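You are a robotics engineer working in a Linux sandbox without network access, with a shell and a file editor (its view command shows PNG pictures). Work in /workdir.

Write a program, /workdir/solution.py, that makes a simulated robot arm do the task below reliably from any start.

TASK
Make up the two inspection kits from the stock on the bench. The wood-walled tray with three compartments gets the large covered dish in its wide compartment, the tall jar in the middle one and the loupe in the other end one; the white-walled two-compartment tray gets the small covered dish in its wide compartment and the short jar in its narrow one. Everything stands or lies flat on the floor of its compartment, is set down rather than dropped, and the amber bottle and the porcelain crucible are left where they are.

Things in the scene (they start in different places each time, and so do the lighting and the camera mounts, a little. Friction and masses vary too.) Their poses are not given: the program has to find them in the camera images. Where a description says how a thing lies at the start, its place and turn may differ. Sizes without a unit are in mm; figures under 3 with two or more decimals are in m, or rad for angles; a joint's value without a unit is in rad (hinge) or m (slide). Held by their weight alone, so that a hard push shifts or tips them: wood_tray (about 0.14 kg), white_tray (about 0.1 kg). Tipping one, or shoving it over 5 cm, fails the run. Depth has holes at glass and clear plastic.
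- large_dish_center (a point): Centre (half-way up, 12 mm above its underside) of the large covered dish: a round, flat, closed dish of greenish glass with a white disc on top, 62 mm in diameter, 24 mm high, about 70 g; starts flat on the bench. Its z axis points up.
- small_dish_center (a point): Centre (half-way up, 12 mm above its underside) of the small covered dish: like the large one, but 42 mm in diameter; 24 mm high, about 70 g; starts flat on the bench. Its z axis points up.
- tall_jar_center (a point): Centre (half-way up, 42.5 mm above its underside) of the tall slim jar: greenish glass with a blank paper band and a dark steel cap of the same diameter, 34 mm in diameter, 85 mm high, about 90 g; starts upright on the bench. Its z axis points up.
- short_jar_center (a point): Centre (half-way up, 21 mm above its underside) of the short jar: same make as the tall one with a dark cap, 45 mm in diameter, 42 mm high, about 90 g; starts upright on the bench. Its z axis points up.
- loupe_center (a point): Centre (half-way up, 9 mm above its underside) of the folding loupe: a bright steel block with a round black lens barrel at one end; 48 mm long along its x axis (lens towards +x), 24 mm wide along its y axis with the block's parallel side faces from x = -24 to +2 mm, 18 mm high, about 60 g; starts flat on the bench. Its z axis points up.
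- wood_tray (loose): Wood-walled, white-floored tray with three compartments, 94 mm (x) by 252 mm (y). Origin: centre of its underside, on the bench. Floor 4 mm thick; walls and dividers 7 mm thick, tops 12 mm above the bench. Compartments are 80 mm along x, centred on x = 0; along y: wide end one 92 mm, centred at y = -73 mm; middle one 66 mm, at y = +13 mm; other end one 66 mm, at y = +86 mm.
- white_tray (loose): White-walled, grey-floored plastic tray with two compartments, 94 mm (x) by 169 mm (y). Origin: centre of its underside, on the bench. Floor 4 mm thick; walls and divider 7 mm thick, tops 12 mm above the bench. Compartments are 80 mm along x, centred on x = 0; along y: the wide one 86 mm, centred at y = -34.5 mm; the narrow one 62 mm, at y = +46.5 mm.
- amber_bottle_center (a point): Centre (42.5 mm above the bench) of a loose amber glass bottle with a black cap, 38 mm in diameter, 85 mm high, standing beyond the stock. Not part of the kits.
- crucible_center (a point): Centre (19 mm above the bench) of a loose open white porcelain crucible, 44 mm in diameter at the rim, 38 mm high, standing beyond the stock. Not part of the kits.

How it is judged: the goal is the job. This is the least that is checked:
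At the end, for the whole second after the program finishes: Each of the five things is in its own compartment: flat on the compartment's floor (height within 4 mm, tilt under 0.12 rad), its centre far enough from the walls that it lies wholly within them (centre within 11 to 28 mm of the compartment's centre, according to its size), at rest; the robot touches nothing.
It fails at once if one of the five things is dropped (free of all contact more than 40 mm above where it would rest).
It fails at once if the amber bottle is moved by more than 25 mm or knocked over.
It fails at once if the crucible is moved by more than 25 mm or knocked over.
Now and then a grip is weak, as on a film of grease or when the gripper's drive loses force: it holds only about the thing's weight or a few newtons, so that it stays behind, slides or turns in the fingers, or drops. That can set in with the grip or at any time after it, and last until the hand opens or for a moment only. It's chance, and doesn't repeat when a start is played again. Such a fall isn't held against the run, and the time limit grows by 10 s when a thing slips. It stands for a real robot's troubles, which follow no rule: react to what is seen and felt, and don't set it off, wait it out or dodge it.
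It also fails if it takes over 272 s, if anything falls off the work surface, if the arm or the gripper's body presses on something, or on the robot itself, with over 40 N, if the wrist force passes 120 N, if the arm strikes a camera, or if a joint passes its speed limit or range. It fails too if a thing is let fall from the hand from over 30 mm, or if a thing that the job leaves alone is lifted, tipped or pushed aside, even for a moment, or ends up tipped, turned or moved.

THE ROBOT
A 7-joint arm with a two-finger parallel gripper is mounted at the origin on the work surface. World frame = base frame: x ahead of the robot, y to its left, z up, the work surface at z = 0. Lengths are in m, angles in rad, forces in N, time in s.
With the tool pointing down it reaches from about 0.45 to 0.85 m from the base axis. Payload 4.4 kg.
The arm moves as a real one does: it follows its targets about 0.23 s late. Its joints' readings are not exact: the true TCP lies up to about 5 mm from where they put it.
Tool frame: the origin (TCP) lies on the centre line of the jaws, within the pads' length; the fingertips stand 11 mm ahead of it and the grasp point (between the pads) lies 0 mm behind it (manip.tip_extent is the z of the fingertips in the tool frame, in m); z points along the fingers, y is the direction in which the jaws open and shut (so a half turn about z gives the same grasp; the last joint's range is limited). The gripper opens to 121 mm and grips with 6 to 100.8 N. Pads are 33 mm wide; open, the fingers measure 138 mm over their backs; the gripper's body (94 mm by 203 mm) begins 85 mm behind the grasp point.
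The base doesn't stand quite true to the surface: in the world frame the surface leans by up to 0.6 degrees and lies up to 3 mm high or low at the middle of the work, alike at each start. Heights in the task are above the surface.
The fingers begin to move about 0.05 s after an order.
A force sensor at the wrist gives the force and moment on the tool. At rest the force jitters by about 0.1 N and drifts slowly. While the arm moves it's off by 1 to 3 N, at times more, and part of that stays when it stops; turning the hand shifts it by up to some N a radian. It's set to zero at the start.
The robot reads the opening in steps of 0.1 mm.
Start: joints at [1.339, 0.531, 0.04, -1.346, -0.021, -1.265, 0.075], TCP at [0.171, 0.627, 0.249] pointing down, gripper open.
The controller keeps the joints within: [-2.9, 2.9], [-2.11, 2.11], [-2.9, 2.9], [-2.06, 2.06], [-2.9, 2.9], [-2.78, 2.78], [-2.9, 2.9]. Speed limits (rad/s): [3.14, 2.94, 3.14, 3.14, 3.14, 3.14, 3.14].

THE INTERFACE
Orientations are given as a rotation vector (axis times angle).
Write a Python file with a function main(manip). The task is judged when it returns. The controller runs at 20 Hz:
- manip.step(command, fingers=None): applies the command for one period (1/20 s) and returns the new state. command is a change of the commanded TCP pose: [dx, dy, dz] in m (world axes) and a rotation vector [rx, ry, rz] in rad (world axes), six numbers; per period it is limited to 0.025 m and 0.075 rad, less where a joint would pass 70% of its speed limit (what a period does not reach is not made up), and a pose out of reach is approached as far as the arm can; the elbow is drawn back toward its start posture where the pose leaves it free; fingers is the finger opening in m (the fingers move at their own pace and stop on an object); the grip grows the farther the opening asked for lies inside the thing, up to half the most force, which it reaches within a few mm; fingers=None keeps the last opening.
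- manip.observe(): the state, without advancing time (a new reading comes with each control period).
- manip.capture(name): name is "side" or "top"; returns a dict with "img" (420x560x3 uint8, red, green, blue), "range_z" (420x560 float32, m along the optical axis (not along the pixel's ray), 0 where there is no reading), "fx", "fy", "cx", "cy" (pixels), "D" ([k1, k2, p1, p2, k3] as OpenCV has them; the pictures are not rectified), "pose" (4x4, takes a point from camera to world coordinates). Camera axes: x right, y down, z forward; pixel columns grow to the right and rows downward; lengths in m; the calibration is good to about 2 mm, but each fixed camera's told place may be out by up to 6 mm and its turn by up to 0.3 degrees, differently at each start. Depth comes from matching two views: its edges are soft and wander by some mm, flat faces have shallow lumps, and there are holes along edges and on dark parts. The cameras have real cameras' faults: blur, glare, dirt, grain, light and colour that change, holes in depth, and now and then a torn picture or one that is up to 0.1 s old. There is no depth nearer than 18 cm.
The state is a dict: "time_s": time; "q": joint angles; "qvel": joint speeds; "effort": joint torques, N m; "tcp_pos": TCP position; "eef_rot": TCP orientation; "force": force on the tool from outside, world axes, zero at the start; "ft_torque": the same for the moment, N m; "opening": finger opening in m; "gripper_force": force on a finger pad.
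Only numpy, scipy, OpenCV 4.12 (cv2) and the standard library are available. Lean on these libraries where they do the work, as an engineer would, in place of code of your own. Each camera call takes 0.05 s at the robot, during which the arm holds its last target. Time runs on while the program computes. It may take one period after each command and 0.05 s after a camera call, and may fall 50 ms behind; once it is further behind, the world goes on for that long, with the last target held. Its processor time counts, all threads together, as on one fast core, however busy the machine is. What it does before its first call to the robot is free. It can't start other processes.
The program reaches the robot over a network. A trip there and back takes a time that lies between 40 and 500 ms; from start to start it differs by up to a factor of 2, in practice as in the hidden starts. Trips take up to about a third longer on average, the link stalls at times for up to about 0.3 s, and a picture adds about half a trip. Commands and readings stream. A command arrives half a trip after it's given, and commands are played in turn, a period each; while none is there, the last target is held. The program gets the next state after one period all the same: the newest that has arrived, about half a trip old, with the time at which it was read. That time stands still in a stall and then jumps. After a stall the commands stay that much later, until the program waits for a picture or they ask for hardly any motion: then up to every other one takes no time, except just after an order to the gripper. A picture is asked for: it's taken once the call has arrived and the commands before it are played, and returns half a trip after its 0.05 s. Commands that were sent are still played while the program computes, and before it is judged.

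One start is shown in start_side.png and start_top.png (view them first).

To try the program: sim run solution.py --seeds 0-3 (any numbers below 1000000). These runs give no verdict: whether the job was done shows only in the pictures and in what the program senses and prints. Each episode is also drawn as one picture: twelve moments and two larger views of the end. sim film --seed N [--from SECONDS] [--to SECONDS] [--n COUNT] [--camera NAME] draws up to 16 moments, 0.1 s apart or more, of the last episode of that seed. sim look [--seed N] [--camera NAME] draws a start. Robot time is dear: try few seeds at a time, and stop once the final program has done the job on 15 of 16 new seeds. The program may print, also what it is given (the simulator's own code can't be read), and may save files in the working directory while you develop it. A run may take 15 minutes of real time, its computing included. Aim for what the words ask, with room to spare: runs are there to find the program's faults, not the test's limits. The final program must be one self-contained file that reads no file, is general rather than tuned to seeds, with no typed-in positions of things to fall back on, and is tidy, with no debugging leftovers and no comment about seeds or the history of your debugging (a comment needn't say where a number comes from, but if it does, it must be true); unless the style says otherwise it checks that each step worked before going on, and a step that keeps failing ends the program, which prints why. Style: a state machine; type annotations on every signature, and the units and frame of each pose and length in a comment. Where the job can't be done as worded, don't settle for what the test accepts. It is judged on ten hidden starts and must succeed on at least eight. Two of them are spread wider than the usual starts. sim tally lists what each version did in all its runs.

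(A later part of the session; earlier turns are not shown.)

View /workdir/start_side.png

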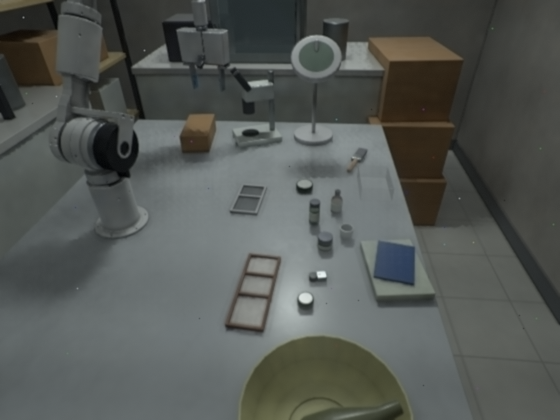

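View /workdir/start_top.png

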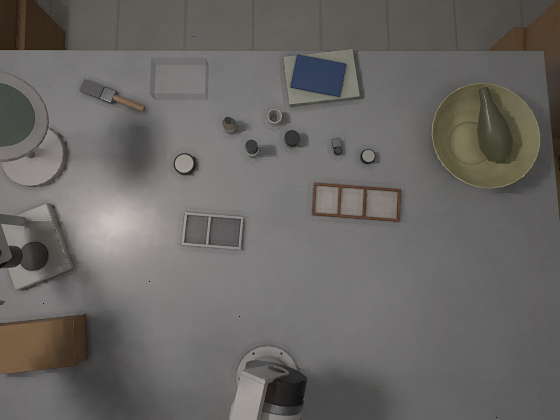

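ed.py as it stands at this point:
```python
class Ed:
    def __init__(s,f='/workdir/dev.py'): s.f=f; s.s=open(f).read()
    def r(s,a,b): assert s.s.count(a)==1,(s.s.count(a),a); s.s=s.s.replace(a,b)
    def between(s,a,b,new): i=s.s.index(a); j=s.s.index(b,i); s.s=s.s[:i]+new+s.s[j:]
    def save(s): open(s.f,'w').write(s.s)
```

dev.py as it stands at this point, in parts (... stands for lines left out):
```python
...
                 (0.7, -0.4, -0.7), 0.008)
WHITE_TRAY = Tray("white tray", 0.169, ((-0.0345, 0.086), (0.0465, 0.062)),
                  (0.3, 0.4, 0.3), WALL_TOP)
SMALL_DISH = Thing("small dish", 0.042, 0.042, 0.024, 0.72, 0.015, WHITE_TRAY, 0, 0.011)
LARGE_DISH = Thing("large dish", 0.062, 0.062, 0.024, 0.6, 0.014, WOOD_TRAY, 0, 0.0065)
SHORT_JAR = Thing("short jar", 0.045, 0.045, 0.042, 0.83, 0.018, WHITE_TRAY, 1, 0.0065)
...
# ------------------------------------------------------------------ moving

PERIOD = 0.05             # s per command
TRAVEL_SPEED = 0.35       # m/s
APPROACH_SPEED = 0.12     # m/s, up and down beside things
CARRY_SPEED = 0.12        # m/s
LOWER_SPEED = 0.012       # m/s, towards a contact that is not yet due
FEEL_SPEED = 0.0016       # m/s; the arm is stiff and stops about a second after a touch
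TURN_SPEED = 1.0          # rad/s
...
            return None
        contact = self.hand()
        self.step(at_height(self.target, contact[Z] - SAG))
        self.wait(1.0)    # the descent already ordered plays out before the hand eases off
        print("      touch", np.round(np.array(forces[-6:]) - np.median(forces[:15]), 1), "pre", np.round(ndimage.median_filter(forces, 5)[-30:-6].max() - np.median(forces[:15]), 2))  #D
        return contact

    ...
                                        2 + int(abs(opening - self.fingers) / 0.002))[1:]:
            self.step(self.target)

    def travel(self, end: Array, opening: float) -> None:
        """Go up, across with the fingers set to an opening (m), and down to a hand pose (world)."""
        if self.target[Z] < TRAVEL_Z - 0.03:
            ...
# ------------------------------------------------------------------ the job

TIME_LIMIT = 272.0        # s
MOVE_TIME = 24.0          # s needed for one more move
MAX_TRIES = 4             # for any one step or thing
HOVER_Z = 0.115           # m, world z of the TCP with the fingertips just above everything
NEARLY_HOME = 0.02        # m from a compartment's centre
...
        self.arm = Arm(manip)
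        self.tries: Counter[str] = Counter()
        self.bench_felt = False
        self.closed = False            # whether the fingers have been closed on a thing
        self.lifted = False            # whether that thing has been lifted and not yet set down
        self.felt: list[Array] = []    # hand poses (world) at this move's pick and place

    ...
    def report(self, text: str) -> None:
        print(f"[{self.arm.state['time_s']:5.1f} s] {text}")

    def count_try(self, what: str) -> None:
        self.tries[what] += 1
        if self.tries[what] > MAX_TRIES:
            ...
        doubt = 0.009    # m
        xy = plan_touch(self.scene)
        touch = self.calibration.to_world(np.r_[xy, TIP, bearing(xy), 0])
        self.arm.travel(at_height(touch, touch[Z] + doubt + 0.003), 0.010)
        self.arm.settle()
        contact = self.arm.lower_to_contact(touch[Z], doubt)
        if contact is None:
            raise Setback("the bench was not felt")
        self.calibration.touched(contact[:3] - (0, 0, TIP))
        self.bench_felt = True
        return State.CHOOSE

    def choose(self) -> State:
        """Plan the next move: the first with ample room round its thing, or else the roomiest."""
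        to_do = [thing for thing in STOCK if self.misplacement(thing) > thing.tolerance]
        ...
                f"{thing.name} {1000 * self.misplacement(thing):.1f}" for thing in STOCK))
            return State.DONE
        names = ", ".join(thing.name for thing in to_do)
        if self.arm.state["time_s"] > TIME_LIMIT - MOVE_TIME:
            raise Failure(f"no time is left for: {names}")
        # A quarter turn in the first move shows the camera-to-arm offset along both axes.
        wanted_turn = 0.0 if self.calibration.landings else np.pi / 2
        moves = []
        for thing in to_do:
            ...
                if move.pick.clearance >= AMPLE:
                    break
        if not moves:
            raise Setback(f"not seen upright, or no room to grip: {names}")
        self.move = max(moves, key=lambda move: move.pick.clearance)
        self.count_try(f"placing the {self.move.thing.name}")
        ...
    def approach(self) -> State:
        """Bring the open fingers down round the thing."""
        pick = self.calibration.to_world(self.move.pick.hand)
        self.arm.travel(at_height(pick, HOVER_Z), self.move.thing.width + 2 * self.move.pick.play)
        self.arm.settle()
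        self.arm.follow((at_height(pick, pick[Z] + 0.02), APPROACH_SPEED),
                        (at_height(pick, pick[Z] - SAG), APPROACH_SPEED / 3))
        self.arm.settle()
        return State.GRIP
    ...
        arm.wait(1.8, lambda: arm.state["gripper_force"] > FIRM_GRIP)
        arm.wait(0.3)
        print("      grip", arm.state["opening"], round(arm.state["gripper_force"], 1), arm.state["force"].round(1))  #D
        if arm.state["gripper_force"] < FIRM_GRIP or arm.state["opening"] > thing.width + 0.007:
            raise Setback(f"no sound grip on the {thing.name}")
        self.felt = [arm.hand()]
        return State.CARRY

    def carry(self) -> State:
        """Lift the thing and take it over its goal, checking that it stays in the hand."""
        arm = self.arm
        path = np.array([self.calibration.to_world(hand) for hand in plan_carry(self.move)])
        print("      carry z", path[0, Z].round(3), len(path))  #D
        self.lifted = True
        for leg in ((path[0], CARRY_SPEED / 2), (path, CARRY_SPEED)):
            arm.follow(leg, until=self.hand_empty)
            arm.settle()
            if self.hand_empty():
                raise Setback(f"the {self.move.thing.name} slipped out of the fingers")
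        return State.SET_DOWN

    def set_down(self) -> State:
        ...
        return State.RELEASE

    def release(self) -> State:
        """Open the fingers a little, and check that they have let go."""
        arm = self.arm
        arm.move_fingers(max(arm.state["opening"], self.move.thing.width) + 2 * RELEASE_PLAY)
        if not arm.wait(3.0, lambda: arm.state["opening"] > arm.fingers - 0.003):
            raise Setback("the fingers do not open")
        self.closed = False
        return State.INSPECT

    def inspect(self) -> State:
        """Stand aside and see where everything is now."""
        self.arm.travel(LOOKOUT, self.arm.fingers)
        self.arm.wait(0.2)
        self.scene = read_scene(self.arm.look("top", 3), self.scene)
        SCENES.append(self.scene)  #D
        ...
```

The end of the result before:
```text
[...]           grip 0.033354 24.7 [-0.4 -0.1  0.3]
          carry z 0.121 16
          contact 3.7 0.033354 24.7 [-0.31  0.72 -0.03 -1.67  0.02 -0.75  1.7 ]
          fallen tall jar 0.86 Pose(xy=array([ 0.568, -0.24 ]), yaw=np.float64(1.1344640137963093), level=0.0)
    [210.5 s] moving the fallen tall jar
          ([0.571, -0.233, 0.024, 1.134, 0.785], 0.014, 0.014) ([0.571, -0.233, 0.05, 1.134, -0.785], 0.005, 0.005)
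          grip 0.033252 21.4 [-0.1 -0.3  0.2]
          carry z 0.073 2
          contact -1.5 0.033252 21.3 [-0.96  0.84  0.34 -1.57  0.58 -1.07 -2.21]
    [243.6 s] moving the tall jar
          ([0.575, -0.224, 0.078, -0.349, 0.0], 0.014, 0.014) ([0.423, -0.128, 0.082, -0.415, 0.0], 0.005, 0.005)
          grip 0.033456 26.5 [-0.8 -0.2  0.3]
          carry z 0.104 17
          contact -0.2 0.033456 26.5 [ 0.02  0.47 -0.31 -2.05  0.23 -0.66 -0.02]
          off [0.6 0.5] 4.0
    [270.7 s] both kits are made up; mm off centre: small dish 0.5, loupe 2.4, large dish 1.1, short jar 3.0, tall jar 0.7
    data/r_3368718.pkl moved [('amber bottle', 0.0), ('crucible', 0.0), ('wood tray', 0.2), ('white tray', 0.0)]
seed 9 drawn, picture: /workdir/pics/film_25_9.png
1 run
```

```bash
cd /workdir; python3 - <<'E'
from ed import Ed
e=Ed()
e.r("        self.wait(1.0)    # the descent already ordered plays out before the hand eases off\n","        self.wait(0.3)\n")
e.r('''        self.bench_felt = True
''','''        self.bench_felt = True
        self.arm.wait(0.7)    # so that the late readings of this touch are not taken for a bump
        self.arm.follow((at_height(self.arm.target, HOVER_Z), APPROACH_SPEED))
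''')
e.between("    def travel(","    def look(",'''    def travel(self, end: Array) -> None:
        """Go up, across and down to a hand pose (world)."""
        start, over = (at_height(hand, max(hand[Z], TRAVEL_Z)) for hand in (self.target, end))
        self.follow((start, APPROACH_SPEED), (swing_path(start, over), TRAVEL_SPEED),
                    (end, APPROACH_SPEED))

''')
e.r("        self.arm.travel(at_height(touch, touch[Z] + doubt + 0.003), 0.010)","        self.arm.fingers = 0.010\n        self.arm.travel(at_height(touch, touch[Z] + doubt + 0.003))")
e.r("        self.arm.travel(at_height(pick, HOVER_Z), self.move.thing.width + 2 * self.move.pick.play)","        self.arm.fingers = self.move.thing.width + 2 * self.move.pick.play\n        self.arm.travel(at_height(pick, HOVER_Z))")
e.r('''        self.arm.travel(LOOKOUT, self.arm.fingers)
''','''        if self.time_left() < INSPECT_TIME:
            self.arm.follow((at_height(self.arm.target, TRAVEL_Z), APPROACH_SPEED))
            raise Failure("no time is left to check the last move")
        self.arm.travel(LOOKOUT)
''')
e.r("MOVE_TIME = 24.0          # s needed for one more move\n","MOVE_TIME = 21.0          # s needed for one more move, and\nINSPECT_TIME = 12.0       # s for one more look, with a margin to finish in\n")
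e.r('''self.arm.state["time_s"] > TIME_LIMIT - MOVE_TIME''',"self.time_left() < MOVE_TIME")
e.r('''    def count_try''','''    def time_left(self) -> float:
        """Seconds until the time limit."""
        return TIME_LIMIT - self.arm.state["time_s"]

    def count_try''')
e.r("APPROACH_SPEED = 0.12","APPROACH_SPEED = 0.18");e.r("TRAVEL_SPEED = 0.35","TRAVEL_SPEED = 0.40");e.r("LOWER_SPEED = 0.012","LOWER_SPEED = 0.015")
e.r("APPROACH_SPEED / 3","APPROACH_SPEED / 4")
e.r("# A quarter turn in the first move","# Turning the hand in the first move");e.r("landings else np.pi / 2","landings else 1.1")
e.r("WHITE_TRAY, 0, 0.011)","WHITE_TRAY, 0, 0.012)")
e.between("        for leg in ((path","        return State.SET_DOWN",'''        arm.follow((path[0], CARRY_SPEED / 3), (path, CARRY_SPEED), until=self.hand_empty)
        arm.settle()
        if self.hand_empty():
            raise Setback(f"the {self.move.thing.name} slipped out of the fingers")
''')
e.r('''        if arm.state["gripper_force"] < FIRM_GRIP or arm.state["opening"] > thing.width + 0.007:
            raise Setback(f"no sound grip on the {thing.name}")
''','''        if self.hand_empty() or arm.state["opening"] > thing.width + 0.007:
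            raise Setback(f"the fingers did not close on the {thing.name}")
        if arm.state["gripper_force"] < FIRM_GRIP:
            self.report(f"the grip on the {thing.name} is weak; gripping again")
            self.count_try(f"gripping the {thing.name}")
            arm.let_go(thing.width)
            return State.GRIP
''')
e.between('''        arm = self.arm
        arm.move_fingers(max(''',"        self.closed = False\n        return","        self.arm.let_go(self.move.thing.width)\n")
e.r('"""Open the fingers a little, and check that they have let go."""','"""Let go of the thing."""')
e.r('''    def travel(''','''    def let_go(self, width: float) -> None:
        """Open the fingers a little beyond a thing's width (m), and check that they have."""
        self.move_fingers(max(self.state["opening"], width) + 2 * RELEASE_PLAY)
        if not self.wait(3.0, lambda: self.state["opening"] > self.fingers - 0.003):
            raise Setback("the fingers do not open")

    def travel(''')
e.r("not seen upright, or","not seen, or")
e.r("[-8:]","[-7:]")
e.save()
E
grep -v '#D$' dev.py > solution.py; awk 'length>100' solution.py; sed -n '/^# -* planning/,$p' solution.py
```

```bash
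cd /workdir; rm data/r_*; sim run dev.py --seeds 10-13 > o.txt; grep -v "update\|touch\|cal \[\|wood tr 0\|(\[" o.txt
```

```text
        scores = contrast(top, block, around) + contrast(holes, r < 0.008, np.abs(r - 0.015) < 0.003)
TWIST_RANGE = (-1.9, 1.6)            # rad, yaw less the arm's bearing, within the last joint's range
            parts += [(pose.to_map(points + side * WALL * normals), WALL_TOP) for side in (-0.5, 0.5)]
        clutter = view.points[ndimage.binary_opening((view.height > WALL_TOP + 0.004) & (known == 0))]
# ------------------------------------------------------------------ planning
# A hand pose is [x, y, z, yaw, lean]: the TCP (m, map or world), the heading of the tool's x
# (rad about z) and a tilt about the jaws' axis (rad) that moves the wrist along that heading.

Z, YAW, LEAN = 2, 3, 4
TIP = 0.011               # m, tool z of the fingertips
PAD_HALF = 0.0165         # m, half a finger's width along tool x
FINGER = 0.010            # m, allowance for a finger's thickness along tool y
BODY_START = 0.085        # m from the TCP back to the gripper's body
BODY_HALF = (0.070, 0.102, 0.070)    # m, tool: half size of a box round the body
WRIST = 0.365             # m from the TCP back to the wrist
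WRIST_MOTOR = (0.120, 0.045)         # m: how far it sticks out to the arm's left, and its radius
WRIST_REACH = (0.415, 0.84)          # m from the base axis, with the hand at bench level
TWIST_RANGE = (-1.9, 1.6)            # rad, yaw less the arm's bearing, within the last joint's range
STAND_UP_REACH = 0.62     # m from the base axis, and
STAND_UP_TWIST = 1.5      # rad from the arm's bearing, at which the joints can stand a jar up
LEANS = (0.0, 0.08, -0.08, 0.16, -0.16, 0.26, 0.38)    # rad, choices
PLAYS = (0.014, 0.011, 0.008, 0.005)  # m, choices of gap between each open finger and the thing
AMPLE = 0.011             # m of clearance that covers an uncalibrated arm's error
RELEASE_PLAY = 0.005      # m, how far each finger opens to let go
# Map z (m) of a carried thing's underside. The low one keeps a fall short, yet lets a sliding
# thing leave the fingers before it could drag a tray; the high one clears everything.
CARRY_LOW, CARRY_HIGH = 0.028, 0.105
TRAVEL_Z = 0.16           # m, world z of the TCP when travelling empty
LOOKOUT = np.array([0.27, 0.39, 0.19, 0.96, 0.0])    # hand pose (world) clear of the top camera


def orientation(hand: Array) -> Rotation:
    """Tool to world (or map) rotation of a hand pose."""
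    return Rotation.from_euler("ZYX", [hand[YAW], hand[LEAN], np.pi])


def at_height(hand: Array, z: float) -> Array:
    """The same hand pose with its TCP at z (m, same frame)."""
    return np.r_[hand[:Z], z, hand[YAW:]]


def bearing(point: Array) -> float:
    """Direction (rad, world) from the base axis to a point (m)."""
    return float(np.arctan2(point[1], point[0]))


def swing_path(start: Array, end: Array) -> Array:
    """Hand poses (world) from start to end along an arc round the base."""
    path = np.linspace(start, end, 16)
    radius = np.linspace(np.hypot(*start[:2]), np.hypot(*end[:2]), len(path))
    angle = np.linspace(bearing(start), bearing(end), len(path))
    path[:, 0], path[:, 1] = radius * np.cos(angle), radius * np.sin(angle)
    return path


def grip_point(thing: Thing, pose: Pose) -> Array:
    """Where a thing at this pose (map) is held (m, map x, y)."""
    return pose.to_map((thing.grip_x, 0.0))


def hand_at(thing: Thing, pose: Pose, yaw: float, lean: float, bite: float) -> Array:
    """The hand pose (map) holding a thing at a pose (map), given yaw, lean (rad) and bite (m)."""
    lowest_corner = TIP * np.cos(lean) + PAD_HALF * abs(np.sin(lean))    # m below the TCP
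    z = pose.level + thing.height - bite + lowest_corner
    return np.r_[grip_point(thing, pose), z, yaw, lean]


class Obstacles:
    """Points (m, map) on everything that stands on or hangs over the bench, but one thing."""

    def __init__(self, scene: Scene, without: Thing | None) -> None:
        view = scene.view
        known = np.zeros(view.height.shape, np.uint8)
        parts = []
        for thing, pose in scene.things.items():
            view.cover(known, pose.xy, thing.length / 2 + 0.010, pose.level + thing.height)
            if thing is not without:
                rim = circle(28)
                if thing.oblong:
                    rim /= np.abs(rim).max(axis=1, keepdims=True)
                parts.append((pose.to_map(rim * (thing.length, thing.width) / 2),
                              pose.level + thing.height))
        for tray, pose in scene.trays.items():
            points, normals = wall_lines(tray)
            parts += [(pose.to_map(points + side * WALL * normals), WALL_TOP) for side in (-0.5, 0.5)]
        # Clutter is taken from depth; wide holes are clear plastic, taken as tall as a jar.
        clear = ndimage.binary_opening(view.plan(view.holes * (known == 0), 0) > 0.5, iterations=5)
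        parts.append((PLAN_XY[::3, ::3][clear[::3, ::3]], TALL_JAR.height))
        clutter = view.points[ndimage.binary_opening((view.height > WALL_TOP + 0.004) & (known == 0))]
        parked_arm = (clutter[:, 0] < LOOKOUT[0] + 0.16) & (clutter[:, Z] > 0.1)
        clutter = clutter[~parked_arm]
        tops = np.vstack([np.column_stack([xy, np.full(len(xy), z)]) for xy, z in parts]
                         + [clutter[clutter[:, Z] < TRAVEL_Z][::3]])
        self.tops = tops
        self.tall = cKDTree(tops[tops[:, Z] > WALL_TOP, :2])
        self.walls = cKDTree(tops[tops[:, Z] <= WALL_TOP, :2])
        self.overhead = cKDTree(clutter[clutter[:, Z] >= TRAVEL_Z])

    def bare_radius(self, xy: Array) -> Array:
        """Distance (m) from points (m, map x, y) to the nearest obstacle on the bench."""
        return np.minimum(self.tall.query(xy)[0], self.walls.query(xy)[0])

    def columns_near(self, xy: Array) -> Array:
        """Points (m, map) up the sides of what a hand at xy (m, map) could meet."""
        distance = np.linalg.norm(self.tops[:, :2] - xy, axis=1)
        tops = self.tops[distance < 0.085 + 1.6 * self.tops[:, Z]]
        sides = np.vstack([tops - (0, 0, drop) for drop in (0, 0.02, 0.04, 0.06)])
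        return sides[sides[:, Z] > 0]

    def wrist_clearance(self, hand: Array) -> float:
        """Distance (m) from the wrist motor to overhead clutter; -inf if out of reach."""
        wrist = hand[:3] - orientation(hand).apply((0, 0, WRIST))
        if not WRIST_REACH[0] < np.hypot(*wrist[:2]) < WRIST_REACH[1]:
            return -np.inf
        left = np.r_[turn(bearing(wrist))[:, 1], 0]
        axis = wrist + np.outer(np.linspace(0, WRIST_MOTOR[0], 5), left)
        return self.overhead.query(axis, distance_upper_bound=0.1)[0].min() - WRIST_MOTOR[1]


def hand_clearance(points: Array, hand: Array, opening: float) -> float:
    """Distance (m) from points (m, map) to the gripper at a hand pose (map) and opening (m).

    Heights are known far better than places, so a gap along the fingers counts threefold.
    """
    stretch = np.array([1, 1, 3])
    local = (points - hand[:3]) @ orientation(hand).as_matrix()
    local[:, 1] = np.abs(local[:, 1])
    finger = ((0, (opening + FINGER) / 2, (TIP - BODY_START) / 2),
              (PAD_HALF, FINGER / 2, (TIP + BODY_START) / 2))
    body = ((0, 0, -BODY_START - BODY_HALF[2]), BODY_HALF)
    return min(box_distance((local - centre) * stretch, half * stretch).min(initial=1.0)
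               for centre, half in (finger, body))


@dataclass(frozen=True)
class Hold:
    """One way to have the hand round a thing."""
    hand: Array         # hand pose, map
    play: float         # m between each open finger and the thing
    clearance: float    # m that the hand may be off without touching anything
    merit: float


@dataclass(frozen=True)
class Move:
    thing: Thing
    start: Pose         # the thing before the move, map
    pick: Hold
    place: Hold
    obstacles: Obstacles


def holds(thing: Thing, pose: Pose, lean: float, bite: float, plays: tuple[float, ...],
          obstacles: Obstacles) -> list[Hold]:
    """Reachable holds on a thing at a pose (map), for a lean (rad), bite (m) and plays (m)."""
    points = obstacles.columns_near(pose.xy)
    found = []
    for yaw in pose.yaw + np.arange(-3 * np.pi, 3 * np.pi, np.pi if thing.oblong else np.pi / 18):
        twist = yaw - bearing(pose.xy)
        if not TWIST_RANGE[0] < twist < TWIST_RANGE[1]:
            continue
        hand = hand_at(thing, pose, yaw, lean, bite)
        headroom = obstacles.wrist_clearance(hand)
        if headroom < 0:
            continue
        options = []
        for play in plays:
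            gap = min(headroom, hand_clearance(points, hand, thing.width + 2 * play), 0.025)
            merit = min(gap, play) + 0.3 * gap + bite - 0.0005 * abs(twist) - 0.012 * abs(lean)
            options.append(Hold(hand, play, min(gap, play), merit))
        found.append(max(options, key=lambda hold: hold.merit))
    return found


def plan_transfer(thing: Thing, start: Pose, ends: list[Pose], obstacles: Obstacles,
                  wanted_turn: float = 0.0) -> Move | None:
    """The safest move from start to one of the ends (map), turning about wanted_turn (rad)."""
    options = []
    for lean, bite in product(LEANS, (thing.bite, thing.bite - 0.005)):
        picks = holds(thing, start, lean, bite, PLAYS, obstacles)
        for end in ends:
            places = holds(thing, end, lean, bite, (RELEASE_PLAY,), obstacles)
            for pick, place in product(picks, places):
                turned = place.hand[YAW] - pick.hand[YAW]
                right_way_round = not thing.oblong or np.cos(start.yaw + turned - end.yaw) > 0
                if pick.clearance > 0 and right_way_round:
                    merit = pick.merit + 0.5 * place.merit - 0.001 * abs(abs(turned) - wanted_turn)
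                    options.append((merit, pick, place))
    if not options:
        return None
    _, pick, place = max(options, key=lambda option: option[0])
    return Move(thing, start, pick, place, obstacles)


def plan_stand_up(thing: Thing, pose: Pose, obstacles: Obstacles) -> Move | None:
    """A quarter turn about the jaws that stands a fallen jar up where it lies (map), if it can."""
    twist = (pose.yaw - bearing(pose.xy)) % (2 * np.pi)
    if abs(twist - STAND_UP_TWIST) > 0.35 or abs(np.hypot(*pose.xy) - STAND_UP_REACH) > 0.06:
        return None
    pick = hand_at(thing, pose, bearing(pose.xy) + twist, np.pi / 4, thing.bite)
    place = np.r_[pick[:2], thing.length / 2 + thing.grip_x, pick[YAW], -np.pi / 4]
    points, play = obstacles.columns_near(pose.xy), PLAYS[0]
    gap = min(obstacles.bare_radius(pose.xy) - thing.length / 2, 0.05)
    for hand in (pick, place):
        gap = min(gap, obstacles.wrist_clearance(hand),
                  hand_clearance(points, hand, thing.width + 2 * play))
    if gap < AMPLE:
        return None
    return Move(thing, pose, Hold(pick, play, min(gap, play), gap),
                Hold(place, RELEASE_PLAY, RELEASE_PLAY, gap), obstacles)


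def plan_move(scene: Scene, thing: Thing, wanted_turn: float) -> Move | None:
    """The next move that brings a thing nearer its compartment; wanted_turn is in rad."""
    if thing in scene.things:
        berth = scene.berth(thing)
        ends = [berth, replace(berth, yaw=berth.yaw + np.pi)] if thing.oblong else [berth]
        return plan_transfer(thing, scene.things[thing], ends, Obstacles(scene, thing), wanted_turn)
    fallen = FALLEN.get(thing)
    if fallen not in scene.things:
        return None
    start, obstacles = scene.things[fallen], Obstacles(scene, fallen)
    if move := plan_stand_up(fallen, start, obstacles):
        return move
    # Lay it first where it can be stood up.
    spots = [Pose(turn(angle) @ (STAND_UP_REACH + out, 0), angle + STAND_UP_TWIST)
             for angle, out in product(np.arange(-0.5, 0.25, 0.05), (0, -0.03, 0.03))]
    moves = [move for spot in spots if (move := plan_stand_up(fallen, spot, obstacles))]
    if not moves:
        return None
    chosen = max(moves, key=lambda m: m.pick.merit - 0.01 * np.linalg.norm(m.start.xy - start.xy))
    return plan_transfer(fallen, start, [chosen.start], obstacles)


def plan_carry(move: Move) -> Array:
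    """Hand poses (map) from over the pick to over the place: low and round obstacles if it can."""
    thing, pick, place = move.thing, move.pick.hand, move.place.hand
    radius = max(np.hypot(thing.width / 2 + FINGER, PAD_HALF),    # m, round fingers and thing
                 np.hypot(thing.width / 2, thing.length / 2 + abs(thing.grip_x)))
    grid = PLAN_XY[::4, ::4]
    cells = grid.reshape(-1, 2)
    gap = move.obstacles.tall.query(cells)[0] - radius
    toll = (1 + 50 * np.exp(-gap / 0.008) + 500 * (gap < 0.011)
            + 2 * (move.obstacles.walls.query(cells)[0] < thing.length / 2 + 0.01)
            + 1000 * np.maximum(WRIST_REACH[0] + 0.02 - np.hypot(*cells.T), 0))
    a, b = cKDTree(cells).query_pairs(2.3 * 4 * PIXEL, output_type="ndarray").T
    costs = np.linalg.norm(cells[a] - cells[b], axis=1) * (toll[a] + toll[b])
    first, last = (np.linalg.norm(cells - hand[:2], axis=1).argmin() for hand in (pick, place))
    graph = sparse.csr_matrix((costs, (a, b)), shape=(len(cells), len(cells)))
    onward = dijkstra(graph, directed=False, indices=last, return_predecessors=True)[1]
    chain = [first]
    while chain[-1] != last:
        chain.append(onward[chain[-1]])
    smooth = ndimage.gaussian_filter1d(cells[chain], 1.5, axis=0, mode="nearest")
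    route = np.vstack([pick[:2], smooth[1:-1], place[:2]])
    level = CARRY_LOW
    if move.obstacles.tall.query(route)[0].min() - radius < 0.006:
        route, level = swing_path(pick, place)[:, :2], CARRY_HIGH
    progress = np.minimum(np.linspace(0, 1.3, len(route)), 1)    # the turn is over before arrival
    path = pick + np.outer(progress, place - pick)
    path[:, :2], path[:, Z] = route, place[Z] - TRAY_FLOOR + level
    return path


def plan_touch(scene: Scene) -> Array:
    """A bare spot of bench (m, map x, y) near the loupe, whose grip leaves the least height."""
    cells = PLAN_XY[::4, ::4].reshape(-1, 2)
    bare = Obstacles(scene, None).bare_radius(cells) > 0.055
    cells = cells[bare & (np.abs(np.hypot(*cells.T) - 0.6) < 0.12) & (np.abs(cells[:, 1]) < 0.25)]
    if not len(cells):
        raise Failure("there is no bare spot at which to feel for the bench")
    aim = scene.things.get(LOUPE, scene.berth(LOUPE)).xy
    return cells[np.linalg.norm(cells - aim, axis=1).argmin()]


# ------------------------------------------------------------------ moving

PERIOD = 0.05             # s per command
TRAVEL_SPEED = 0.40       # m/s
APPROACH_SPEED = 0.18     # m/s, up and down beside things
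CARRY_SPEED = 0.12        # m/s
LOWER_SPEED = 0.015       # m/s, towards a contact that is not yet due
FEEL_SPEED = 0.0016       # m/s; the arm is stiff and stops about a second after a touch
TURN_SPEED = 1.0          # rad/s
TOUCH_FORCE = 3.0         # N
SOFT_TOUCH_FORCE = 1.0    # N, if it lasts: a weakly held thing slides before it pushes harder
BUMP_FORCE = 12.0         # N
< truncated lines 288-297 >
...ip.observe()
        self.target = self.hand()    # the hand pose last ordered, world
        self.fingers = float(self.state["opening"])    # m, the opening last ordered

    def hand(self) -> Array:
        """The measured hand pose (world)."""
        position = self.state["tcp_pos"]
        yaw, lean, _ = Rotation.from_rotvec(self.state["eef_rot"]).as_euler("ZYX")
        return np.r_[position, np.unwrap([bearing(position), yaw])[1], lean]

    def step(self, hand: Array) -> None:
        """Order a hand pose (world) for one period."""
        twist = (orientation(hand) * orientation(self.target).inv()).as_rotvec()
        self.state = self.manip.step(np.r_[hand[:3] - self.target[:3], twist], self.fingers)
        self.target = hand

    def wait(self, seconds: float, until: Callable[[], bool] = lambda: False) -> bool:
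        """Hold still for that long (s) or until the condition holds; returns whether it did."""
        for _ in range(round(seconds / PERIOD)):
            self.step(self.target)
            if until():
                return True
        return False

    def follow(self, *legs: tuple[Array, float],
               until: Callable[[], bool] = lambda: False) -> bool:
        """Move through legs of (hand poses (world), speed (m/s)), blending their corners.

        Stops early, and returns True, if the condition comes to hold.
        """
        poses, times = [self.target], [0.0]
        for path, speed in legs:
            for hand in np.atleast_2d(path):
                change = hand - poses[-1]
                times.append(times[-1] + max(np.linalg.norm(change[:3]) / speed,
                                             np.linalg.norm(change[3:]) / TURN_SPEED, 1e-6))
                poses.append(hand)
        window = np.hanning(11)
        ticks = np.arange(-3 * PERIOD, times[-1] + 6 * PERIOD, PERIOD)
        course = np.column_stack([np.interp(ticks, times, axis) for axis in np.transpose(poses)])
        rest = self.state["force"]
        for hand in ndimage.convolve1d(course, window / window.sum(), axis=0, mode="nearest"):
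            self.step(hand)
            if until():
                return True
            if np.linalg.norm(self.state["force"]) > np.linalg.norm(rest) + BUMP_FORCE:
                self.give_way()
                raise Setback("the hand met something")
        return False

    def give_way(self) -> None:
        """Take back the motion ordered beyond where the hand was stopped."""
        for hand in np.linspace(self.target, self.hand(), 5)[1:]:
            self.step(hand)
        self.wait(1.0)

    def settle(self) -> None:
        """Wait for the hand to reach its target, making up what the controller cut short."""
        def error() -> Array:    # m and rad, world
            twist = orientation(self.target) * Rotation.from_rotvec(self.state["eef_rot"]).inv()
            return np.r_[self.target[:3] - self.state["tcp_pos"], twist.as_rotvec()]

        def arrived() -> bool:
            return np.linalg.norm(error()[:3]) < 0.0018 and np.linalg.norm(error()[3:]) < 0.01

        for _ in range(3):
            if self.wait(2.2, arrived):
                return
            share = error() / 20
            for _ in range(20):
                self.state = self.manip.step(share)
        raise Setback("the arm does not reach its target")

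    def lower_to_contact(self, expected: float, doubt: float) -> Array | None:
        """Go down to a contact due at TCP height expected +- doubt (m, world z).

        Returns the hand pose (world) at which the hand is left resting, or None if nothing is felt.
        """
        forces = []    # N, world z

        def touching() -> bool:
            forces.append(self.state["force"][Z])
            rest = np.median(forces[:15])
            due = self.state["tcp_pos"][Z] < expected + doubt
            return (forces[-1] > rest + TOUCH_FORCE
                    or due and np.median(forces[-5:]) > rest + SOFT_TOUCH_FORCE)

        near = at_height(self.target, min(expected + doubt, self.target[Z]))
        beyond = at_height(self.target, expected - doubt - 0.003)
        if not (self.follow((near, LOWER_SPEED), (beyond, FEEL_SPEED), until=touching)
                or self.wait(1.0, touching)):
            return None
        contact = self.hand()
        self.step(at_height(self.target, contact[Z] - SAG))
        self.wait(0.3)
        return contact

    def move_fingers(self, opening: float) -> None:
        """Order the fingers gently to an opening (m)."""
        for self.fingers in np.linspace(self.fingers, opening,
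                                        2 + int(abs(opening - self.fingers) / 0.002))[1:]:
            self.step(self.target)

    def let_go(self, width: float) -> None:
        """Open the fingers a little beyond a thing's width (m), and check that they have."""
        self.move_fingers(max(self.state["opening"], width) + 2 * RELEASE_PLAY)
        if not self.wait(3.0, lambda: self.state["opening"] > self.fingers - 0.003):
            raise Setback("the fingers do not open")

    def travel(self, end: Array) -> None:
        """Go up, across and down to a hand pose (world)."""
        start, over = (at_height(hand, max(hand[Z], TRAVEL_Z)) for hand in (self.target, end))
        self.follow((start, APPROACH_SPEED), (swing_path(start, over), TRAVEL_SPEED),
                    (end, APPROACH_SPEED))

    def look(self, camera: str, count: int) -> View:
        view = View([self.manip.capture(camera) for _ in range(count)])
        self.state = self.manip.observe()
        return view


# ------------------------------------------------------------------ the job

TIME_LIMIT = 272.0        # s
MOVE_TIME = 21.0          # s needed for one more move, and
INSPECT_TIME = 12.0       # s for one more look, with a margin to finish in
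MAX_TRIES = 4             # for any one step or thing
HOVER_Z = 0.115           # m, world z of the TCP with the fingertips just above everything
NEARLY_HOME = 0.02        # m from a compartment's centre
FIRM_GRIP = 15.0          # N on a pad
NO_GRIP = 0.3             # N on a pad


class State(Enum):
    SURVEY = auto()
    FEEL_BENCH = auto()
    CHOOSE = auto()
    APPROACH = auto()
    GRIP = auto()
    CARRY = auto()
    SET_DOWN = auto()
    RELEASE = auto()
    INSPECT = auto()
    RECOVER = auto()
    DONE = auto()


class Job:
    """The state machine: each state is the method of its name, and returns the next state."""

    scene: Scene
    calibration: Calibration
    move: Move

    def __init__(self, manip: Any) -> None:
        self.arm = Arm(manip)
        self.tries: Counter[str] = Counter()
        self.bench_felt = False
        self.closed = False            # whether the fingers have been closed on a thing
        self.lifted = False            # whether that thing has been lifted and not yet set down
        self.felt: list[Array] = []    # hand poses (world) at this move's pick and place

    def run(self) -> None:
        state = State.SURVEY
        while state is not State.DONE:
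            try:
                state = getattr(self, state.name.lower())()
            except Setback as setback:
                self.report(f"{state.name}: {setback}")
                self.count_try(f"{state.name} ({setback})")
                state = State.RECOVER

    def report(self, text: str) -> None:
        print(f"[{self.arm.state['time_s']:5.1f} s] {text}")

    def time_left(self) -> float:
        """Seconds until the time limit."""
        return TIME_LIMIT - self.arm.state["time_s"]

    def count_try(self, what: str) -> None:
        self.tries[what] += 1
        if self.tries[what] > MAX_TRIES:
            raise Failure(f"{what} keeps failing")

    def misplacement(self, thing: Thing) -> float:
        """Distance (m) of a thing from its compartment's centre; inf if it is not seen."""
        pose = self.scene.things.get(thing)
        return float(np.linalg.norm(pose.xy - self.scene.berth(thing).xy)) if pose else np.inf

    def hand_empty(self) -> bool:
        return not self.closed or self.arm.state["gripper_force"] < NO_GRIP

    def survey(self) -> State:
        """Find the trays and whatever stock is in view, and compare the two cameras."""
        self.scene = read_scene(self.arm.look("top", 3), None)
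        if len(self.scene.trays) < 2:
            self.count_try("finding both trays")
            return State.SURVEY
        self.calibration = Calibration(self.scene, self.arm.look("side", 3))
        drawn_in = self.arm.target.copy()    # towards the base, away from the clutter by the start
        drawn_in[:2] *= np.hypot(*LOOKOUT[:2]) / np.hypot(*drawn_in[:2])
        self.arm.follow((drawn_in, TRAVEL_SPEED))
        return State.FEEL_BENCH

    def feel_bench(self) -> State:
        """Touch the bench with the fingertips to learn its height."""
        doubt = 0.009    # m
        xy = plan_touch(self.scene)
        touch = self.calibration.to_world(np.r_[xy, TIP, bearing(xy), 0])
        self.arm.fingers = 0.010
        self.arm.travel(at_height(touch, touch[Z] + doubt + 0.003))
        self.arm.settle()
        contact = self.arm.lower_to_contact(touch[Z], doubt)
        if contact is None:
            raise Setback("the bench was not felt")
        self.calibration.touched(contact[:3] - (0, 0, TIP))
        self.bench_felt = True
        self.arm.wait(0.7)    # so that the late readings of this touch are not taken for a bump
        self.arm.follow((at_height(self.arm.target, HOVER_Z), APPROACH_SPEED))
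        return State.CHOOSE

    def choose(self) -> State:
        """Plan the next move: the first with ample room round its thing, or else the roomiest."""
        to_do = [thing for thing in STOCK if self.misplacement(thing) > thing.tolerance]
        to_do.sort(key=lambda thing: self.misplacement(thing) < NEARLY_HOME)    # touch-ups last
        if not to_do:
            self.report("both kits are made up; mm off centre: " + ", ".join(
                f"{thing.name} {1000 * self.misplacement(thing):.1f}" for thing in STOCK))
            return State.DONE
        names = ", ".join(thing.name for thing in to_do)
        if self.time_left() < MOVE_TIME:
            raise Failure(f"no time is left for: {names}")
        # Turning the hand in the first move shows the camera-to-arm offset along both axes.
        wanted_turn = 0.0 if self.calibration.landings else 1.1
        moves = []
        for thing in to_do:
            if move := plan_move(self.scene, thing, wanted_turn):
                moves.append(move)
                if move.pick.clearance >= AMPLE:
                    break
        if not moves:
            raise Setback(f"not seen, or no room to grip: {names}")
        self.move = max(moves, key=lambda move: move.pick.clearance)
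        self.count_try(f"placing the {self.move.thing.name}")
        self.report(f"moving the {self.move.thing.name}")
        return State.APPROACH

    def approach(self) -> State:
        """Bring the open fingers down round the thing."""
        pick = self.calibration.to_world(self.move.pick.hand)
        self.arm.fingers = self.move.thing.width + 2 * self.move.pick.play
        self.arm.travel(at_height(pick, HOVER_Z))
        self.arm.settle()
        self.arm.follow((at_height(pick, pick[Z] + 0.02), APPROACH_SPEED),
                        (at_height(pick, pick[Z] - SAG), APPROACH_SPEED / 4))
        self.arm.settle()
        return State.GRIP

    def grip(self) -> State:
        """Close the fingers, and check that they press on something of the right width."""
        arm, thing = self.arm, self.move.thing
        arm.move_fingers(thing.width - SQUEEZE)
        self.closed = True
        arm.wait(1.8, lambda: arm.state["gripper_force"] > FIRM_GRIP)
        arm.wait(0.3)
        if self.hand_empty() or arm.state["opening"] > thing.width + 0.007:
            raise Setback(f"the fingers did not close on the {thing.name}")
        if arm.state["gripper_force"] < FIRM_GRIP:
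            self.report(f"the grip on the {thing.name} is weak; gripping again")
            self.count_try(f"gripping the {thing.name}")
            arm.let_go(thing.width)
            return State.GRIP
        self.felt = [arm.hand()]
        return State.CARRY

    def carry(self) -> State:
        """Lift the thing and take it over its goal, checking that it stays in the hand."""
        arm = self.arm
        path = np.array([self.calibration.to_world(hand) for hand in plan_carry(self.move)])
        self.lifted = True
        arm.follow((path[0], CARRY_SPEED / 3), (path, CARRY_SPEED), until=self.hand_empty)
        arm.settle()
        if self.hand_empty():
            raise Setback(f"the {self.move.thing.name} slipped out of the fingers")
        return State.SET_DOWN

    def set_down(self) -> State:
        """Lower the thing until it is felt to rest on something."""
        expected = self.calibration.to_world(self.move.place.hand)[Z]
        contact = self.arm.lower_to_contact(expected, 0.003 if self.move.thing in STOCK else 0.008)
        self.lifted = False
        if contact is not None and abs(contact[Z] - expected) < 0.004:
            self.felt.append(contact)
        else:
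            self.report(f"the {self.move.thing.name} was not felt to land where expected")
        return State.RELEASE

    def release(self) -> State:
        """Let go of the thing."""
        self.arm.let_go(self.move.thing.width)
        self.closed = False
        return State.INSPECT

    def inspect(self) -> State:
        """Stand aside and see where everything is now."""
        if self.time_left() < INSPECT_TIME:
            self.arm.follow((at_height(self.arm.target, TRAVEL_Z), APPROACH_SPEED))
            raise Failure("no time is left to check the last move")
        self.arm.travel(LOOKOUT)
        self.arm.wait(0.2)
        self.scene = read_scene(self.arm.look("top", 3), self.scene)
        felt, self.felt = self.felt, []
        thing = self.move.thing if len(felt) == 2 else None
        if thing in STOCK and self.misplacement(thing) < NEARLY_HOME:
            seen = [np.r_[grip_point(thing, self.move.start), self.move.start.level],
                    np.r_[grip_point(thing, self.scene.things[thing]), TRAY_FLOOR]]
            self.calibration.landed(np.array(seen), np.array(felt))
        return State.CHOOSE if self.bench_felt else State.FEEL_BENCH

    def recover(self) -> State:
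        """Put down whatever is still held, then start afresh from a new look."""
        if self.lifted and not self.hand_empty():
            floor = self.calibration.to_world(self.move.place.hand)[Z]
            self.arm.lower_to_contact(floor, WALL_TOP - TRAY_FLOOR + 0.002)
        self.lifted, self.felt = False, []
        return State.RELEASE if self.closed else State.INSPECT


def main(manip: Any) -> None:
    cv2.setNumThreads(1)
    try:
        Job(manip).run()
    except Failure as failure:
        print(f"Giving up: {failure}")
```

```text
seed 10: ran (150.33 s, 8.05 s of it while the program computed)
  peaks (forces smoothed over 0.04 s; joint_speed as a share of its limit): {'wrist_N': 27.73, 'joint_speed': 0.29}
  printed:
    [ 22.2 s] moving the small dish
          grip 0.041412 25.7 [ 0.2  0.  -0.5]
          carry z 0.046 43
          contact 1.0 0.041412 25.7 [-0.28  0.63 -0.17 -1.92  0.18 -0.61 -0.  ]
          off [-3.  -0.3] 4.0
    [ 46.2 s] moving the loupe
          grip 0.023969999999999998 4.1 [0.3 0.1 0.4]
    [ 54.1 s] the grip on the loupe is weak; gripping again
          grip 0.023664 38.6 [ 0.3 -0.2  0.4]
          carry z 0.043 20
          contact -0.8 0.023664 38.7 [ 0.76  0.6  -0.22 -2.04  0.16 -0.46  0.58]
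          off [ 0.2 -0.9] 4.0
    [ 72.2 s] moving the large dish
          grip 0.061404 27.3 [0.5 0.  0.2]
          carry z 0.047 37
          contact -1.5 0.061404 27.4 [ 0.62  0.66 -0.53 -2.05  0.6  -0.58 -0.02]
          off [ 3.4 -0.4] 4.0
    [ 99.1 s] moving the short jar
          grip 0.044472 27.9 [ 0.1 -0.2  0.3]
          carry z 0.061 29
          contact 0.4 0.044472 27.8 [-0.16  0.54 -0.12 -2.03  0.11 -0.58 -0.49]
          off [ 1.4 -1.7] 4.0
    [124.0 s] moving the tall jar
          grip 0.033456 26.5 [-0.2 -0.5  0.8]
          carry z 0.104 21
          contact 0.0 0.033456 26.5 [ 0.6   0.46 -0.22 -2.03  0.16 -0.66  0.24]
          off [ 1.6 -1.7] 4.0
    [147.5 s] both kits are made up; mm off centre: small dish 3.1, loupe 1.0, large dish 3.4, short jar 2.2, tall jar 2.4
    data/r_3633356.pkl moved [('amber bottle', 0.0), ('crucible', 2.0), ('wood tray', 0.3), ('white tray', 0.0)]
seed 11: ran (149.41 s, 7.85 s of it while the program computed)
  peaks (forces smoothed over 0.04 s; joint_speed as a share of its limit): {'wrist_N': 25.0, 'joint_speed': 0.28}
  printed:
    [ 22.2 s] moving the small dish
          grip 0.041412 25.4 [-0.2 -0.   0. ]
          carry z 0.046 65
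          contact -0.9 0.041412 25.4 [-0.41  0.6  -0.34 -2.05  0.37 -0.55 -0.16]
          off [-0.4 -8.1] 4.0
    [ 49.5 s] moving the loupe
          grip 0.023766 40.0 [-0.6 -0.1  0.6]
          carry z 0.042 21
          contact -0.8 0.023766 40.0 [ 0.65  0.66 -0.17 -1.86  0.17 -0.63  0.56]
          off [ 4.9 -3.7] 4.0
    [ 74.1 s] moving the large dish
          grip 0.061404 26.8 [-1.1  0.2  3.1]
          carry z 0.047 21
          contact -0.3 0.061404 26.9 [ 0.51  0.6  -0.32 -2.04  0.35 -0.55 -0.22]
          off [1.2 1.4] 4.0
    [ 97.6 s] moving the short jar
          grip 0.044472 27.4 [-0.5 -0.   0.6]
          carry z 0.063 12
          contact -0.1 0.044472 27.4 [-0.16  0.59 -0.42 -2.05  0.38 -0.66 -0.33]
          off [ 2.1 -0.5] 4.0
    [121.5 s] moving the tall jar
          grip 0.033456 26.5 [-0.7  0.3  0.6]
          carry z 0.104 37
          contact 0.1 0.033456 26.6 [ 0.51  0.48 -0.1  -1.96  0.07 -0.69  0.55]
          off [ 0.6 -1.8] 4.0
    [146.7 s] both kits are made up; mm off centre: small dish 8.1, loupe 6.4, large dish 2.1, short jar 2.3, tall jar 1.9
    data/r_3334919.pkl moved [('amber bottle', 2.8), ('crucible', 2.8), ('wood tray', 0.3), ('white tray', 0.0)]
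seed 12: ran (143.74 s, 8.37 s of it while the program computed)
  peaks (forces smoothed over 0.04 s; joint_speed as a share of its limit): {'wrist_N': 18.59, 'joint_speed': 0.28}
  printed:
    [ 21.4 s] moving the small dish
          grip 0.041412 25.9 [-0.1  0.1  0.3]
          carry z 0.046 54
          contact -0.9 0.041412 26.0 [ 0.43  0.66 -0.26 -1.89  0.27 -0.63  0.16]
          off [ 2.5 -2.4] 4.0
    [ 48.3 s] moving the loupe
          grip 0.024378 50.4 [-0.1  0.1 -0.5]
          carry z 0.042 12
          contact -0.4 0.024378 50.4 [ 0.26  0.63 -0.4  -2.05  0.46 -0.55 -0.34]
          off [-0.9  0.8] 4.0
    [ 70.8 s] moving the large dish
          grip 0.061404 26.7 [-0.3 -0.   0.1]
          carry z 0.047 62
          contact 0.9 0.061404 26.7 [-0.27  0.57 -0.14 -2.04  0.15 -0.54 -1.09]
          off [-3.8  5.1] 4.0
    [ 98.5 s] moving the short jar
          grip 0.044472 27.9 [-0.8  0.2 -0.7]
          carry z 0.06 14
          contact -0.2 0.044472 27.8 [ 0.42  0.63 -0.05 -1.83  0.05 -0.68 -0.2 ]
          off [0.4 1.8] 4.0
    [119.7 s] moving the tall jar
          grip 0.033456 26.5 [-0.2 -0.   0.4]
          carry z 0.105 11
          contact 0.3 0.033456 26.5 [-0.06  0.45 -0.16 -2.03  0.12 -0.66  0.  ]
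          off [1.4 2.8] 4.0
    [141.0 s] both kits are made up; mm off centre: small dish 3.5, loupe 1.2, large dish 6.4, short jar 1.9, tall jar 3.1
    data/r_3460459.pkl moved [('amber bottle', 0.0), ('crucible', 2.0), ('wood tray', 0.3), ('white tray', 0.0)]
seed 13: ran (170.77 s, 10.44 s of it while the program computed)
  peaks (forces smoothed over 0.04 s; joint_speed as a share of its limit): {'wrist_N': 20.96, 'joint_speed': 0.4}
  printed:
    [ 20.3 s] moving the small dish
          grip 0.041412 26.1 [ 0.6  0.4 -0.2]
          carry z 0.045 19
          contact -1.3 0.041412 26.1 [ 0.69  0.7  -0.63 -2.05  0.72 -0.62 -0.24]
          off [ 5.4 -3.5] 4.0
    [ 41.5 s] moving the loupe
          grip 0.023766 40.9 [ 0.4 -0.2  0.3]
          carry z 0.041 29
          contact 0.1 0.023766 40.8 [ 0.06  0.65 -0.3  -1.95  0.32 -0.59 -0.36]
          off [-2.   1.3] 4.0
    [ 64.1 s] moving the large dish
          grip 0.061404 26.9 [ 0.4  0.3 -0.1]
          carry z 0.047 33
          contact 0.7 0.061404 26.9 [-0.41  0.63 -0.06 -1.88  0.07 -0.64 -0.94]
          off [-1.6  1.3] 4.0
    [ 88.0 s] moving the short jar
          grip 0.044472 27.9 [-0.2  0.1  1.6]
          carry z 0.06 27
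          contact -0.2 0.044472 27.8 [ 0.63  0.56 -0.27 -2.05  0.26 -0.57 -0.32]
          off [-7.9  5.7] 4.0
    [109.6 s] moving the tall jar
          grip 0.033456 26.5 [1.  0.6 0.1]
          carry z 0.105 12
          contact 0.2 0.033456 26.5 [-0.24  0.51 -0.08 -1.91  0.06 -0.72  0.09]
          off [-1.6  0.9] 4.0
    [131.2 s] moving the short jar
          grip 0.044472 27.9 [ 0.5 -0.1  0.2]
          carry z 0.061 2
          contact 0.0 0.044472 27.9 [ 0.66  0.58 -0.32 -2.03  0.32 -0.58 -0.55]
          off [-8.4  5.3] 4.0
    [149.8 s] moving the short jar
          grip 0.044472 27.9 [ 0.3 -0.3  0.1]
          carry z 0.061 2
          contact 0.1 0.044472 27.8 [ 0.7   0.59 -0.37 -2.02  0.37 -0.59 -0.6 ]
          off [2.6 3.6] 4.0
    [168.2 s] both kits are made up; mm off centre: small dish 6.4, loupe 2.3, large dish 2.2, short jar 4.4, tall jar 2.2
    data/r_3608011.pkl moved [('amber bottle', 0.0), ('crucible', 0.0), ('wood tray', 0.0), ('white tray', 0.0)]
seed 10 drawn, picture: /workdir/pics/film_29_10.png
seed 11 drawn, picture: /workdir/pics/film_29_11.png
seed 12 drawn, picture: /workdir/pics/film_29_12.png
seed 13 drawn, picture: /workdir/pics/film_29_13.png
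4 run
```

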